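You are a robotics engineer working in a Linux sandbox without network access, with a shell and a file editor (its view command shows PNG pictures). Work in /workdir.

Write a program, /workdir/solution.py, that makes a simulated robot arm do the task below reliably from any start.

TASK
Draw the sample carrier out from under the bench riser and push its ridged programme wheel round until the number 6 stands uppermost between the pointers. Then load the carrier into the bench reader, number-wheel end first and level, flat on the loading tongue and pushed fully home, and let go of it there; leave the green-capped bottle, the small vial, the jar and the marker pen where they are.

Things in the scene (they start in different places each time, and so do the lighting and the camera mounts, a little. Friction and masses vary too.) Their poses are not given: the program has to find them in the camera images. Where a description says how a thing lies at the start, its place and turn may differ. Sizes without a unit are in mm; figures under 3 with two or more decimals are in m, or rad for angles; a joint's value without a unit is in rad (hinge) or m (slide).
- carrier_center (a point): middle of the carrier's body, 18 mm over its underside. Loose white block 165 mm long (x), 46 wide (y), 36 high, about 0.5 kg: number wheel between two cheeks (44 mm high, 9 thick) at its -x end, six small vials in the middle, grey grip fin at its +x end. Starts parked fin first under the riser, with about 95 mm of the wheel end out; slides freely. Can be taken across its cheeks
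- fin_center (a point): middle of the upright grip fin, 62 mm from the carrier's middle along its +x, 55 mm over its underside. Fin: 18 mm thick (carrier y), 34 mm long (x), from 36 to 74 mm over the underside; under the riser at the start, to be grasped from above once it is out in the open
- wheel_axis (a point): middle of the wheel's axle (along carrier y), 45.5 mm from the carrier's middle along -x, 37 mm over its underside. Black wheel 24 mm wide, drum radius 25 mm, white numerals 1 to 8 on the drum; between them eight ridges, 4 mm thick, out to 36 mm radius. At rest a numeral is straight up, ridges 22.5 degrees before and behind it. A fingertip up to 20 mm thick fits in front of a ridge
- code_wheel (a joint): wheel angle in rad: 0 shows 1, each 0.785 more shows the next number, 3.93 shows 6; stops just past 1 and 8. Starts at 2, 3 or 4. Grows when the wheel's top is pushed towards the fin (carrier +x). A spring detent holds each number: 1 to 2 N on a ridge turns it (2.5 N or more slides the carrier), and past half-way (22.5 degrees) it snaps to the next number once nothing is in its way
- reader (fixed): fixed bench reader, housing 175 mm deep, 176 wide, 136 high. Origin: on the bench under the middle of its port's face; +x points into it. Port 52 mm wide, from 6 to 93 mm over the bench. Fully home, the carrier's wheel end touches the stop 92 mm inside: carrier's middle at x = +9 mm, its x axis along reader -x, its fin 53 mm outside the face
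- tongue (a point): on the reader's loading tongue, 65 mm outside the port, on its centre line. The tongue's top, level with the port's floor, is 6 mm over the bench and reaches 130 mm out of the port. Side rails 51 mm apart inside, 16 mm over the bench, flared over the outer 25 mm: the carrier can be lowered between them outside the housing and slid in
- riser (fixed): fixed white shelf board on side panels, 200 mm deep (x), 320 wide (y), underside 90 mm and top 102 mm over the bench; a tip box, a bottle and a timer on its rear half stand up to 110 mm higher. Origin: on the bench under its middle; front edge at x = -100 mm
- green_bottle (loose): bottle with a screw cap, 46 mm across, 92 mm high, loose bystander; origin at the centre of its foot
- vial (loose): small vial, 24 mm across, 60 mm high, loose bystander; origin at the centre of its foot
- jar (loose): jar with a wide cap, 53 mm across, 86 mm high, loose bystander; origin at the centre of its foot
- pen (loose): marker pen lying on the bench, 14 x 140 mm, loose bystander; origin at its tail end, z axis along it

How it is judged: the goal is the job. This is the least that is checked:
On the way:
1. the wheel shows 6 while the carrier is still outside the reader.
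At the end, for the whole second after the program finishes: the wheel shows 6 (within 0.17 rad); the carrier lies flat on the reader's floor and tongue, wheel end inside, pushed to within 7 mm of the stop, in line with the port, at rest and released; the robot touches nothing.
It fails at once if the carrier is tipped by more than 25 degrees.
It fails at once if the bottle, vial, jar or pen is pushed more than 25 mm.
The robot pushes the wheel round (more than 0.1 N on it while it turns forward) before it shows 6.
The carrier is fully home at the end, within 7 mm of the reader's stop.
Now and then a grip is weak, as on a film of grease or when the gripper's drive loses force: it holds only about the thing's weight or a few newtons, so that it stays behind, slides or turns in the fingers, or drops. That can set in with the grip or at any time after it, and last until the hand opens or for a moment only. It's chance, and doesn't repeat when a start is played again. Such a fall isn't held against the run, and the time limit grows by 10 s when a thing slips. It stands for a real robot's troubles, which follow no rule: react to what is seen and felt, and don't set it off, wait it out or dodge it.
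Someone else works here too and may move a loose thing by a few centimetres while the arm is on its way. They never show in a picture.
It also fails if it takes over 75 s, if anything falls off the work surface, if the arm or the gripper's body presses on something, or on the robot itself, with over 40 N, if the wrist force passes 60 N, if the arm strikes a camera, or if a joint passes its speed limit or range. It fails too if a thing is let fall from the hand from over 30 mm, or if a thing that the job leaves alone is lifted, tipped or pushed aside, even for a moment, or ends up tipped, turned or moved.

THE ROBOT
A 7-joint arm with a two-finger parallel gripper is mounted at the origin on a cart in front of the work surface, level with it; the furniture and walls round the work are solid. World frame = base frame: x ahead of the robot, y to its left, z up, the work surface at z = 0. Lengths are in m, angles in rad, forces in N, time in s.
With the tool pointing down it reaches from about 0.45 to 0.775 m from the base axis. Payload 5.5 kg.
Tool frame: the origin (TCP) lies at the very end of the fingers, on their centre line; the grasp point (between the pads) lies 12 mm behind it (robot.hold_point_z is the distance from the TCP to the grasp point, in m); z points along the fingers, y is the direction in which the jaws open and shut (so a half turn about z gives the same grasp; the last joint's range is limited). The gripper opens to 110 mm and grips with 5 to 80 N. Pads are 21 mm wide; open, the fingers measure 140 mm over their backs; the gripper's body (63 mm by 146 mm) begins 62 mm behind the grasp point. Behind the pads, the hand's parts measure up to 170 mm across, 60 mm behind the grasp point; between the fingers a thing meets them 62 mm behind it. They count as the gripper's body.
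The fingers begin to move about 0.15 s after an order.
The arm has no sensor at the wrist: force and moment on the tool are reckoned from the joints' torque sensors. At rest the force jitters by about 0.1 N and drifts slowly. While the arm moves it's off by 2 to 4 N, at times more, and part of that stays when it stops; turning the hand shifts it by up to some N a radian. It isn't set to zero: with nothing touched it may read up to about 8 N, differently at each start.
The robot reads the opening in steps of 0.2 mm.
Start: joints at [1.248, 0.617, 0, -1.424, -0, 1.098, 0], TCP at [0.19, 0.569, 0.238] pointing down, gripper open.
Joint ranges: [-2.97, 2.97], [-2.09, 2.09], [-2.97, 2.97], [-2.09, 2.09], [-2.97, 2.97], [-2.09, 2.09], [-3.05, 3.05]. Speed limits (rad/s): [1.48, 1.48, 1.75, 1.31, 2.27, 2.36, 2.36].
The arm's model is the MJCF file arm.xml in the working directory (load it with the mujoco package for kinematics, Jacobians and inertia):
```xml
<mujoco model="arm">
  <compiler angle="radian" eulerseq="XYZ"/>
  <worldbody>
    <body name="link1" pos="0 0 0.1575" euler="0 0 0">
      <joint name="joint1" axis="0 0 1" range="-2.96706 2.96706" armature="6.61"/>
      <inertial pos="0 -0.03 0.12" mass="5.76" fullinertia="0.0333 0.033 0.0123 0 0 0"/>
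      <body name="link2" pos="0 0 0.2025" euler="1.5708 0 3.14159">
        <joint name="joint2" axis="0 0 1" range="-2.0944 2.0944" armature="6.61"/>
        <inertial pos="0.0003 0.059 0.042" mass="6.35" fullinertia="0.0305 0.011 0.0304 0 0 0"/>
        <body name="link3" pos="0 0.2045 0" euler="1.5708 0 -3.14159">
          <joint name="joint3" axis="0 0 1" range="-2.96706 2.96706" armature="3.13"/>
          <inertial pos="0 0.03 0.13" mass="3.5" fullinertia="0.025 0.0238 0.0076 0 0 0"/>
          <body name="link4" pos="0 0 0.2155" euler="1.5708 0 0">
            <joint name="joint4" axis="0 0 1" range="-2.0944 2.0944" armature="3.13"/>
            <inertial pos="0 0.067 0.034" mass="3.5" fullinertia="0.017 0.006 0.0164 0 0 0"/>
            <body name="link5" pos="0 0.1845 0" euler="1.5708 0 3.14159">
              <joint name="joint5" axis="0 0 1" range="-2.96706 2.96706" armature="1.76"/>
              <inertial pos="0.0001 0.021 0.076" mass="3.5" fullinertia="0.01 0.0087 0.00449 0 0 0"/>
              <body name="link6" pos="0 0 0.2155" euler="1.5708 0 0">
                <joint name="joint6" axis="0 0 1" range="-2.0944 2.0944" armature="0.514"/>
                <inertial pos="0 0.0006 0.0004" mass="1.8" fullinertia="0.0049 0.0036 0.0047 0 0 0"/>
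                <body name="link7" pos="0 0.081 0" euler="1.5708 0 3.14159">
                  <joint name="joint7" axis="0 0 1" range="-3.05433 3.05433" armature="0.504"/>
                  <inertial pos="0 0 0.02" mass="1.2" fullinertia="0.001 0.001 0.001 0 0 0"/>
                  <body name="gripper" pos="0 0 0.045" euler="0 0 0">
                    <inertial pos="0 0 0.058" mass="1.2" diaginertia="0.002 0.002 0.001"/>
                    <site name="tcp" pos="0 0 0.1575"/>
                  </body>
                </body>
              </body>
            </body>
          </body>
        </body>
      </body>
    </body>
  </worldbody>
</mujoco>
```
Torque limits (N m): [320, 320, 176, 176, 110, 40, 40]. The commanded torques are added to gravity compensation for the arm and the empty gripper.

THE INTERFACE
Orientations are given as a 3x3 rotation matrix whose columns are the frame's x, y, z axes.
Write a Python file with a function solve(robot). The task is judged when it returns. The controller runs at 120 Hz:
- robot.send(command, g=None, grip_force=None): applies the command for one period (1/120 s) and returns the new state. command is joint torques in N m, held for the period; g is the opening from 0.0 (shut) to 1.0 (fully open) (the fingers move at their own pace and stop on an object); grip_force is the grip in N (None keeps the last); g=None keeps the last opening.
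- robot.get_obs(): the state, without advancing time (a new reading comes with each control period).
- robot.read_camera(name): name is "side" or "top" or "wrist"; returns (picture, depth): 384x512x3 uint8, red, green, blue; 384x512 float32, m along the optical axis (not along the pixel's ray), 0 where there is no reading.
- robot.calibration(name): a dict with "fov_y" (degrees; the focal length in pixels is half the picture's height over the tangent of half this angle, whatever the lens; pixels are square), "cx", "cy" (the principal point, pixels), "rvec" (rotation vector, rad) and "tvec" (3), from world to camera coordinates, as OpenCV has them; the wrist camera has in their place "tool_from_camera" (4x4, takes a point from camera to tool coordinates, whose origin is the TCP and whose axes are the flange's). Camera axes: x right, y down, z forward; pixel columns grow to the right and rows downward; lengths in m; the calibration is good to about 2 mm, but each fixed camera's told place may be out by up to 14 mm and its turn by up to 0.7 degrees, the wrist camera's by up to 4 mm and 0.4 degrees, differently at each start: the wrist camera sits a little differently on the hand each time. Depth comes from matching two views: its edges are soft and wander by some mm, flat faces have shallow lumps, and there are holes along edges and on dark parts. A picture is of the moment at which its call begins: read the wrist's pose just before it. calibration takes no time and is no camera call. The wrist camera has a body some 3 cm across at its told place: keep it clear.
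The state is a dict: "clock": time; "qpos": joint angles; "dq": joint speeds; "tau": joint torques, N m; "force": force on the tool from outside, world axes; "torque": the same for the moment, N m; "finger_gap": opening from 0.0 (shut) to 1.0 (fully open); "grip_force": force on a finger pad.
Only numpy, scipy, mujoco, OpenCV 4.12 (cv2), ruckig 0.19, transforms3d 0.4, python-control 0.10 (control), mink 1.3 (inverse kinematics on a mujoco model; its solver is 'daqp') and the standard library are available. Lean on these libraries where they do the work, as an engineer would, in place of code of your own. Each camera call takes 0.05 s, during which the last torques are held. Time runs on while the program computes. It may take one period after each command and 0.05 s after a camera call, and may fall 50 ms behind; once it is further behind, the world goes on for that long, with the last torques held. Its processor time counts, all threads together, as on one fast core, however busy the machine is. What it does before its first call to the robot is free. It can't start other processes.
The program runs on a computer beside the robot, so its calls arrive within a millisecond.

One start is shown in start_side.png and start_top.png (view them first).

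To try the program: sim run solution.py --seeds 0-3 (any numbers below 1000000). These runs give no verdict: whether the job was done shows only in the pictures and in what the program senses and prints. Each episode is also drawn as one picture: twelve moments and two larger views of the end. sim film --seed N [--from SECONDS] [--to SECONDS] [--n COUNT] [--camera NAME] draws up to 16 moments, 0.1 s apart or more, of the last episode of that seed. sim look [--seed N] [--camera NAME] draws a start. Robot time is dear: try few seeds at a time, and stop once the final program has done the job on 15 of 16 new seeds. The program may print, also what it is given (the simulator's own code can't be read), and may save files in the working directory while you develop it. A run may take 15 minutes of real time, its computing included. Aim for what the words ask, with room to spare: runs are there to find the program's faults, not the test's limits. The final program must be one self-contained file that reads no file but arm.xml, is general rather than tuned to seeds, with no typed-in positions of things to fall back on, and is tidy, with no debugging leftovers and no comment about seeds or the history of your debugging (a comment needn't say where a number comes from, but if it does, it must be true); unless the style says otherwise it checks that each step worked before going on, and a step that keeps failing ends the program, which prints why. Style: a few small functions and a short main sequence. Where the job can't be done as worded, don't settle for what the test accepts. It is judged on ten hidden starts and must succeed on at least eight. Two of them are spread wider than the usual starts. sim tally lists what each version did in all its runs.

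```bash
cd /workdir; ls -la; sim --help; nproc; free -g
```

View /workdir/start_side.png

View /workdir/start_top.png

```text
total 568
drwxr-xr-x  3 agent agent   4096 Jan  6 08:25 .
drwxr-xr-x 23 root  root    4096 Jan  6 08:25 ..
-rw-r--r--  1 agent agent   2241 Jan  1  1970 arm.xml
drwxr-xr-x  2 agent agent   4096 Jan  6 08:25 pics
-rw-r--r--  1 agent agent 299561 Jan  1  1970 start_side.png
-rw-r--r--  1 agent agent 260817 Jan  1  1970 start_top.png
usage: sim [-h] {run,look,film,tally} ...

positional arguments:
  {run,look,film,tally}

options:
  -h, --help            show this help message and exit
4
               total        used        free      shared  buff/cache   available
Mem:               7           0           6           0           0           7
Swap:              0           0           0
```

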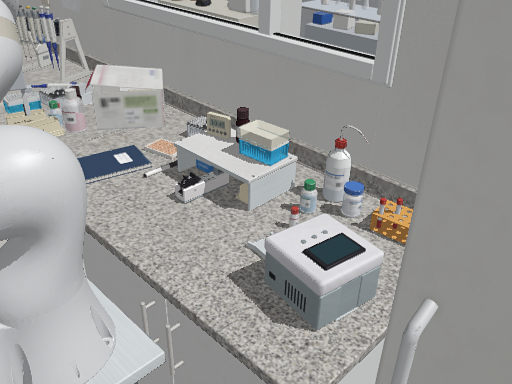

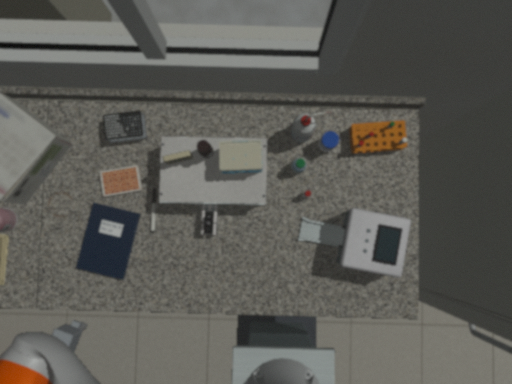

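```bash
cd /workdir; for c in run look film tally; do sim $c --help; done; ls pics; cat arm.xml | head -5; python -c "import mujoco,sys;print(mujoco.__version__,sys.version)"; python -c "import matplotlib; print(matplotlib.__version__)"; pip list 2>/dev/null
```

```text
usage: sim run [-h] [--seeds SEEDS] [--film] program

positional arguments:
  program

options:
  -h, --help     show this help message and exit
  --seeds SEEDS
  --film
usage: sim look [-h] [--seed SEED] [--camera CAMERA]

options:
  -h, --help       show this help message and exit
  --seed SEED
  --camera CAMERA
usage: sim film [-h] [--seed SEED] [--from START] [--to STOP] [--n N]
                [--camera CAMERA]

options:
  -h, --help       show this help message and exit
  --seed SEED
  --from START
  --to STOP
  --n N
  --camera CAMERA
usage: sim tally [-h] [program]

positional arguments:
  program

options:
  -h, --help  show this help message and exit
<mujoco model="arm">
  <compiler angle="radian" eulerseq="XYZ"/>
  <worldbody>
    <body name="link1" pos="0 0 0.1575" euler="0 0 0">
      <joint name="joint1" axis="0 0 1" range="-2.96706 2.96706" armature="6.61"/>
3.10.0 3.13.15 (main, Aug  5 2026, 12:25:43) [GCC 15.3.0]
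3.11.2
```

```bash
cd /workdir; for s in 1 2 3 4; do sim look --seed $s --camera top; done; sim look --seed 1 --camera wrist;  sim look --seed 1; ls pics
```

```text
picture: /workdir/pics/look_1.png
picture: /workdir/pics/look_2.png
picture: /workdir/pics/look_3.png
picture: /workdir/pics/look_4.png
picture: /workdir/pics/look_5.png
picture: /workdir/pics/look_6.png
look_1.png
look_2.png
look_3.png
look_4.png
look_5.png
look_6.png
```

```bash
cd /workdir; python -c "
import cv2,numpy as np
ims=[cv2.imread(f'pics/look_{i}.png') for i in range(1,7)]
print([i.shape for i in ims])
ims=[cv2.resize(i,(640,480)) for i in ims]
cv2.imwrite('m.png',np.vstack([np.hstack(ims[:3]),np.hstack(ims[3:])]))"
```

View /workdir/m.png

```text
[(384, 512, 3), (384, 512, 3), (384, 512, 3), (384, 512, 3), (384, 512, 3), (384, 512, 3)]
```

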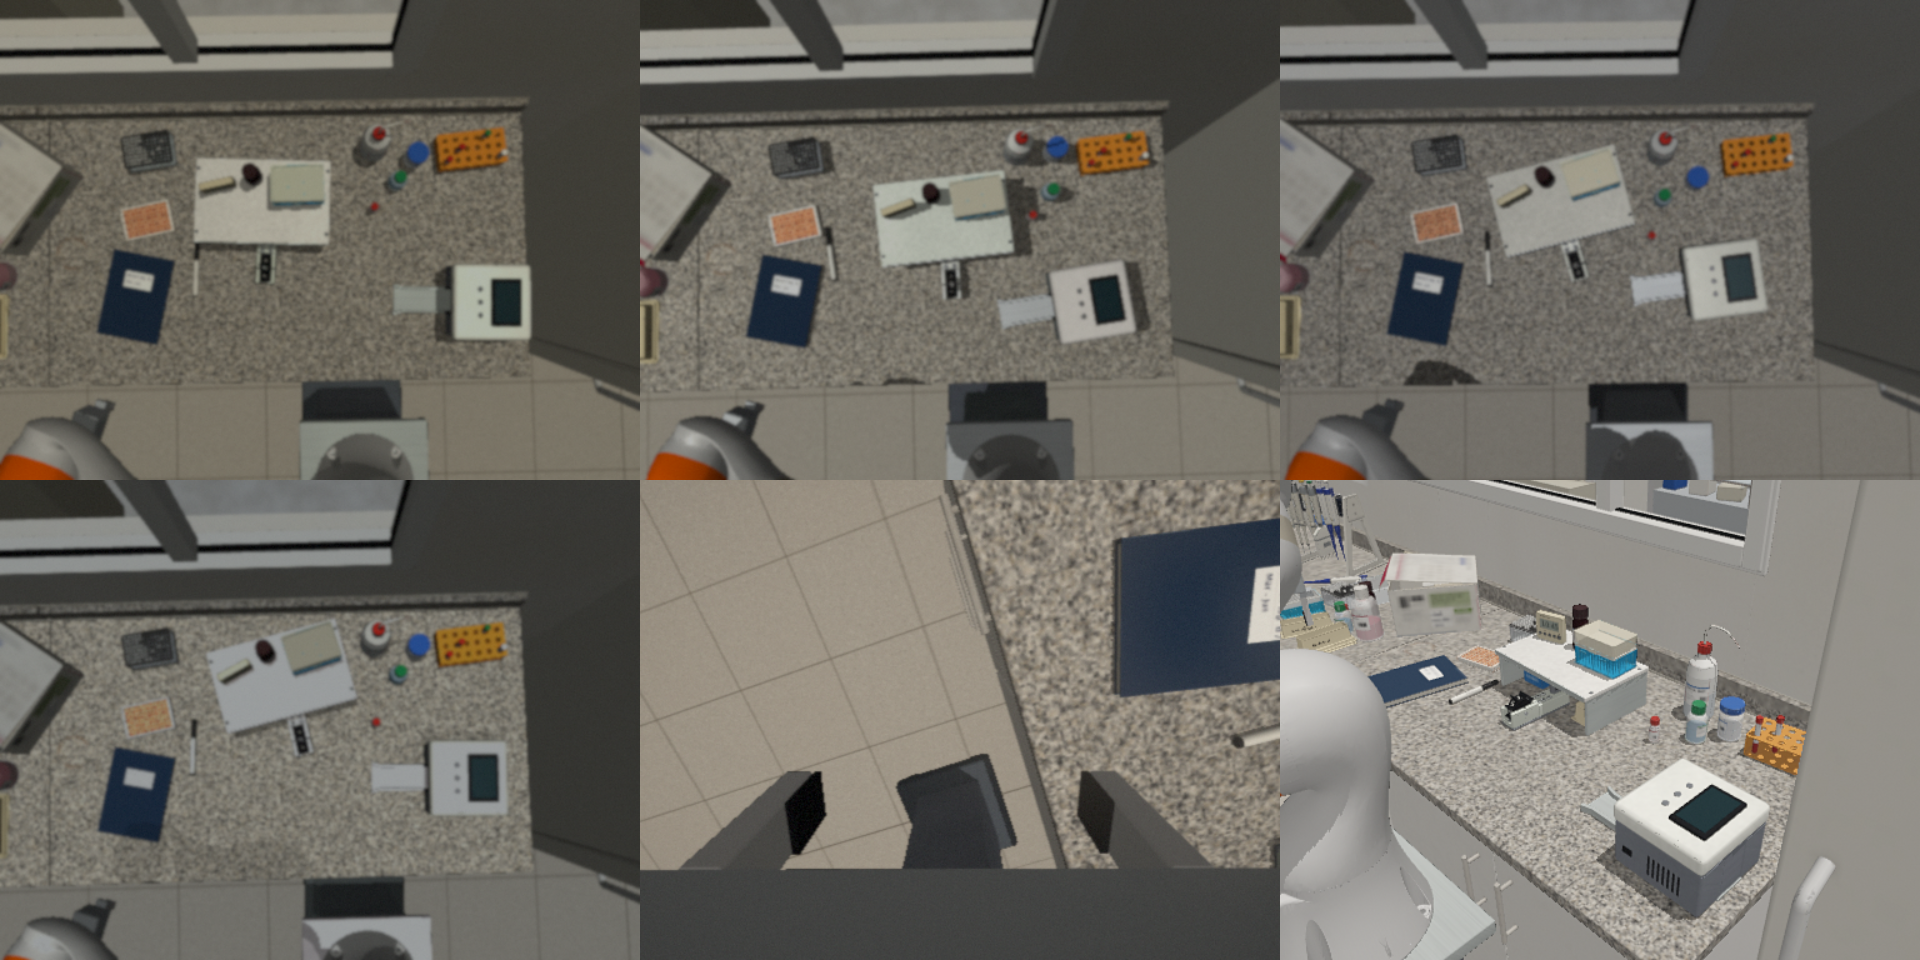

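```bash
cd /workdir; mkdir -p dev data; cat > dev/grab.py <<'E'
import numpy as np, pickle, time
def solve(robot):
    o=robot.get_obs(); print(o)
    d={'obs':o}
    for n in ('side','top','wrist'):
        d[n]=robot.read_camera(n)+(robot.calibration(n),)
        print(n,d[n][2])
    pickle.dump(d,open('data/grab_%d.pkl'%(time.time()*1000%1e8),'wb'))
    for i in range(30): o=robot.send(np.zeros(7))
    print(o)
E
sim run dev/grab.py --seeds 0; ls data pics
```

```text
seed 0: ran (1.7 s)
  peaks (forces smoothed over 0.04 s; joint_speed as a share of its limit): {'wrist_N': 0.47, 'joint_speed': 0.01}
  printed:
    {'clock': 0.0, 'qpos': array([ 1.24799349e+00,  6.17861127e-01,  2.10106358e-05, -1.42481887e+00,
            1.86520378e-05,  1.09828286e+00,  1.22280940e-05]), 'dq': array([-1.20665740e-03, -5.01170030e-04, -9.92127876e-04, -3.72764523e-05,
            5.69424752e-04,  1.85429372e-03,  1.84206397e-04]), 'tau': array([  0.41129049, -61.18688998,  -0.11065219,  24.62620308,
            -0.44981418,   0.50421027,   0.11076974]), 'force': array([ 1.34451031,  1.24675748, -2.00300548]), 'torque': array([ 0.26359698, -0.15217953,  0.08059312]), 'grip_force': 0.0, 'finger_gap': 1.000235294117647}
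    side {'fov_y': 42.530475870078114, 'cx': 251.3839252675543, 'cy': 189.35803224886686, 'rvec': array([ 1.96789259, -0.8651064 ,  0.45266026]), 'tvec': array([-0.35787641,  0.31029364,  0.93067031])}
    top {'fov_y': 40.86523475959167, 'cx': 263.02696740143256, 'cy': 193.2073884267369, 'rvec': array([ 2.18473172, -2.19125696,  0.07356163]), 'tvec': array([0.10358643, 0.62815282, 1.58743535])}
    wrist {'fov_y': 68.62893952094942, 'cx': 255.03115032181955, 'cy': 191.43130387774872, 'tool_from_camera': array([[-2.11478055e-04,  9.60302200e-01,  2.78961718e-01,
            -7.14153425e-02],
           [-9.99999237e-01, -5.42668863e-04,  1.11000252e-03,
            -1.31501051e-03],
           [ 1.21732170e-03, -2.78961270e-01,  9.60301582e-01,
            -1.37134143e-01],
           [ 0.00000000e+00,  0.00000000e+00,  0.00000000e+00,
             1.00000000e+00]])}
    {'clock': 0.4, 'qpos': array([ 1.24800669e+00,  6.17898326e-01,  8.69251286e-06, -1.42476118e+00,
            1.13182183e-05,  1.09821751e+00, -2.39741705e-06]), 'dq': array([ 0.00019459,  0.00101163, -0.00047968,  0.00017977,  0.00028586,
           -0.00068212, -0.00015823]), 'tau': array([  0.448862  , -61.20476876,  -0.14090678,  24.6958043 ,
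            -0.4884403 ,   0.45320302,   0.09171412]), 'force': array([ 1.33090126,  1.20193173, -1.92984997]), 'torque': array([ 0.26690888, -0.13776575,  0.0864513 ]), 'grip_force': 0.0, 'finger_gap': 1.000235294117647}
seed 0 drawn, picture: /workdir/pics/film_1_0.png
1 run
data:
grab_23958599.pkl

pics:
film_1_0.png
look_1.png
look_2.png
look_3.png
look_4.png
look_5.png
look_6.png
```

```bash
cd /workdir; cat > dev/vis.py <<'E'
import numpy as np, cv2, pickle, glob
import matplotlib; matplotlib.use('Agg'); import matplotlib.pyplot as plt
def cloud(depth,cal,T=None):
    f=192/np.tan(np.radians(cal['fov_y'])/2)
    v,u=np.mgrid[:384,:512]
    P=np.stack([(u-cal['cx'])/f*depth,(v-cal['cy'])/f*depth,depth],-1)
    if T is None:
        R=cv2.Rodrigues(cal['rvec'])[0]
        return (P-cal['tvec'])@R
    return P@T[:3,:3].T+T[:3,3]
E
cat > dev/a.py <<'E'
from vis import *
d=pickle.load(open(sorted(glob.glob('data/grab*'))[0],'rb'))
fig,ax=plt.subplots(2,2,figsize=(20,15))
for i,n in enumerate(('top','side')):
    im,dep,cal=d[n]; P=cloud(dep,cal); R=cv2.Rodrigues(cal['rvec'])[0]; print(-R.T@cal['tvec'])
    z=np.where(dep>0,P[...,2],np.nan)
    ax[0,i].imshow(z,vmin=-.02,vmax=.16,cmap='turbo')
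    m=(dep>0)&(P[...,2]>-.03)&(P[...,2]<.3)
    ax[1,i].scatter(-P[m][:,1],P[m][:,0],c=im[m]/255,s=6); ax[1,i].set_xlim(-.7,.6); ax[1,i].set_ylim(.2,1.1); ax[1,i].set_aspect(1)
plt.tight_layout();plt.savefig('m.png',dpi=90)
E
python dev/a.py
```

View /workdir/m.png

```text
[0.52168939 0.10312311 1.62556542]
[-0.20189862 -0.71033031  0.73835811]
```

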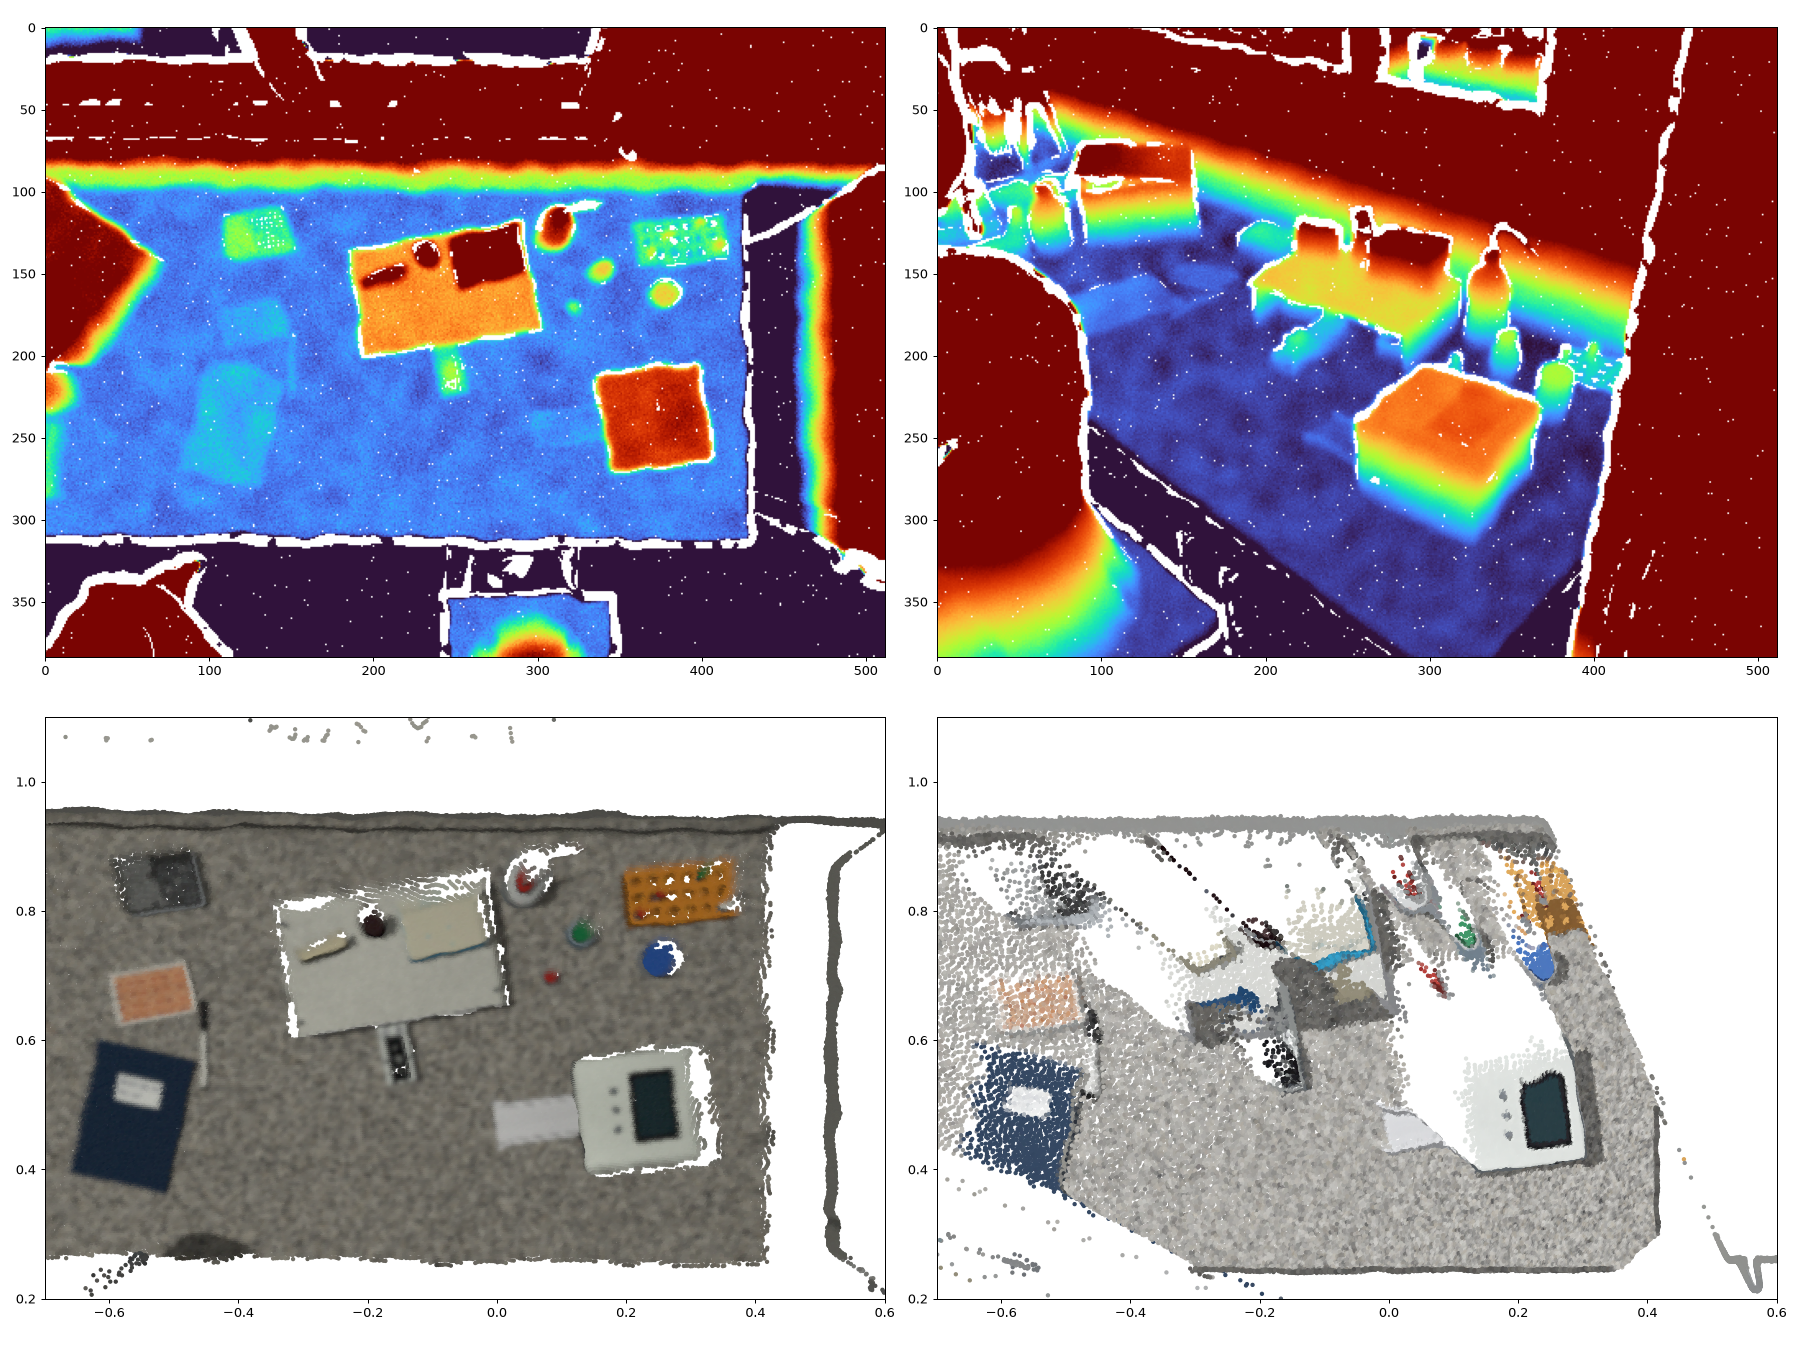

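```bash
cd /workdir; rm pics/look*; for s in $(seq 10 29); do sim look --seed $s --camera top >/dev/null; done; python -c "
import cv2,numpy as np,glob,os
fs=sorted(glob.glob('pics/look*'),key=os.path.getmtime)
ims=[cv2.resize(cv2.imread(f)[85:330,100:450],None,fx=1.15,fy=1.15) for f in fs]
cv2.imwrite('m.png',np.vstack([np.hstack(ims[i:i+5]) for i in range(0,20,5)]))"
cat > dev/ctl.py <<'E'
import numpy as np, mujoco, cv2, pickle
from ruckig import Ruckig, InputParameter, Trajectory, Synchronization
from scipy.spatial.transform import Rotation as Rot
DT=1/120
def rot(p): return Rot.from_euler('ZYX',p[3:]).as_matrix()@np.diag([1,-1,-1.])
class Arm:
    def __init__(s,robot):
        s.m=mujoco.MjModel.from_xml_path('arm.xml'); s.m.opt.gravity[:]=0; s.d=mujoco.MjData(s.m)
        s.r=robot; s.o=robot.get_obs(); s.q=s.o['qpos'].copy(); s.dq=np.zeros(7); s.I=np.zeros(7)
        T,_=s.fk(s.q); s.p=np.r_[T[:3,3],s.q[0]-s.q[6]-np.pi,0,0]; print(T,rot(s.p)); s.log=[]; s.g=1.; s.f=40
    def fk(s,q):
        s.d.qpos[:]=q; mujoco.mj_kinematics(s.m,s.d); mujoco.mj_comPos(s.m,s.d)
        J=np.zeros((6,7)); mujoco.mj_jacSite(s.m,s.d,J[:3],J[3:],0)
        T=np.eye(4); T[:3,:3]=s.d.site_xmat[0].reshape(3,3); T[:3,3]=s.d.site_xpos[0]; return T,J
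    def step(s,p):
        R=rot(p); q=s.q.copy(); idx=[0,1,3,4,5,6]
        for _ in range(2):
            T,J=s.fk(q); q[idx]+=np.linalg.solve(J[:,idx],np.r_[p[:3]-T[:3,3],cv2.Rodrigues(R@T[:3,:3].T)[0].ravel()])
        dq=(q-s.q)/DT; ddq=np.clip((dq-s.dq)/DT,-15,15)
        e=s.q-s.o['qpos']; de=(dq+s.dq)/2-s.o['dq']
        w=30
        s.I+=e*DT*8
        s.d.qpos[:]=s.o['qpos']; s.d.qvel[:]=s.dq; s.d.qacc[:]=ddq+w*w*(e+s.I)+1.6*w*de
        mujoco.mj_inverse(s.m,s.d); tau=s.d.qfrc_inverse.copy()
        s.q,s.dq,s.p=q,dq,np.array(p)
        s.o=s.r.send(tau,s.g,s.f)
        T,_=s.fk(s.o['qpos'])
        s.log.append(np.r_[s.o['clock'],p[:3]-T[:3,3],s.o['force'],tau,s.q-s.o['qpos'],s.o['dq'],s.o['finger_gap'],s.o['grip_force']])
    def move(s,p,v=.35):
        i=InputParameter(6); i.current_position=list(s.p); i.target_position=list(p); i.synchronization=Synchronization.Phase
        i.max_velocity=[v]*3+[1.5]*3; i.max_acceleration=[1.]*3+[4]*3; i.max_jerk=[6]*3+[25]*3
        t=Trajectory(6); Ruckig(6).calculate(i,t)
        for k in np.arange(DT,t.duration+DT,DT): s.step(np.array(t.at_time(min(k,t.duration))[0]))
    def wait(s,t):
        for _ in range(int(t/DT)): s.step(s.p)
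    def shot(s):
        T,_=s.fk(s.r.get_obs()['qpos']); im,d=s.r.read_camera('wrist'); s.o=s.r.get_obs(); return im,d,s.r.calibration('wrist'),T
E
cat dev/ctl.py > dev/e1.py; cat >> dev/e1.py <<'E'
def solve(robot):
    a=Arm(robot); S=[]
    a.p[3]=a.p[3]
    for p,g in [([.50,.15,.24,-np.pi+.15,0,0],1),([.53,.15,.13,-np.pi+.15,0,0],1),([.555,.152,.10,-np.pi+.15,0,0],.7),([.50,.15,.12,-np.pi+.15,0,0],0),([.50,.15,.2,-np.pi-1.4,0,0],1),([.47,.05,.15,-np.pi-1.4,0,0],.4),([.465,.05,.07,-np.pi-1.4,0,0],.16)]:
        a.g=g; a.move(p); a.wait(.6); S.append(a.shot()); print(a.o['qpos'].round(2),a.o['finger_gap'])
    a.move([.47,.1,.15,-np.pi-1.4,0,-.0]); a.move([.55,-.0,.2,-np.pi-1.4,0,0]); a.move([.55,.14,.2,-np.pi+.15,.6,0]); a.wait(.3); S.append(a.shot())
    pickle.dump((S,np.array(a.log)),open('data/e1.pkl','wb'))
E
sed -i 's/a.move(\[.55,.14,.2,-np.pi+.15,.6,0\])/a.move([.5,.14,.2,-np.pi-1.4,0,0])/' dev/e1.py
sim run dev/e1.py --seeds 0
```

View /workdir/m.png

```text
seed 0: ran (15.67 s)
  peaks (forces smoothed over 0.04 s; joint_speed as a share of its limit): {'wrist_N': 4.96, 'joint_speed': 0.63}
  printed:
    [[-3.17229571e-01 -9.48348760e-01  1.69763874e-04  1.90246152e-01]
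     [-9.48348568e-01  3.17229615e-01  6.04512276e-04  5.68792980e-01]
     [-6.27142596e-04  3.07738439e-05 -9.99999803e-01  2.37022436e-01]
     [ 0.00000000e+00  0.00000000e+00  0.00000000e+00  1.00000000e+00]] [[-0.31723747 -0.94834613  0.        ]
     [-0.94834613  0.31723747  0.        ]
     [ 0.          0.         -1.        ]]
    [ 0.29  0.45  0.   -1.68 -0.    1.01  0.14] 1.000235294117647
    [ 0.28  0.67  0.   -1.66  0.    0.81  0.13] 1.000235294117647
    [ 0.27  0.76 -0.   -1.58 -0.    0.79  0.12] 0.7004705882352941
    [ 0.29  0.64 -0.   -1.76  0.    0.75  0.14] 0.0045882352941176464
    [ 0.29  0.51  0.   -1.72 -0.    0.92  1.69] 1.000235294117647
    [ 0.11  0.5  -0.   -1.9   0.    0.74  1.51] 0.40070588235294113
    [ 0.11  0.66 -0.   -1.93 -0.    0.56  1.51] 0.16058823529411764
seed 0 drawn, picture: /workdir/pics/film_2_0.png
1 run
```

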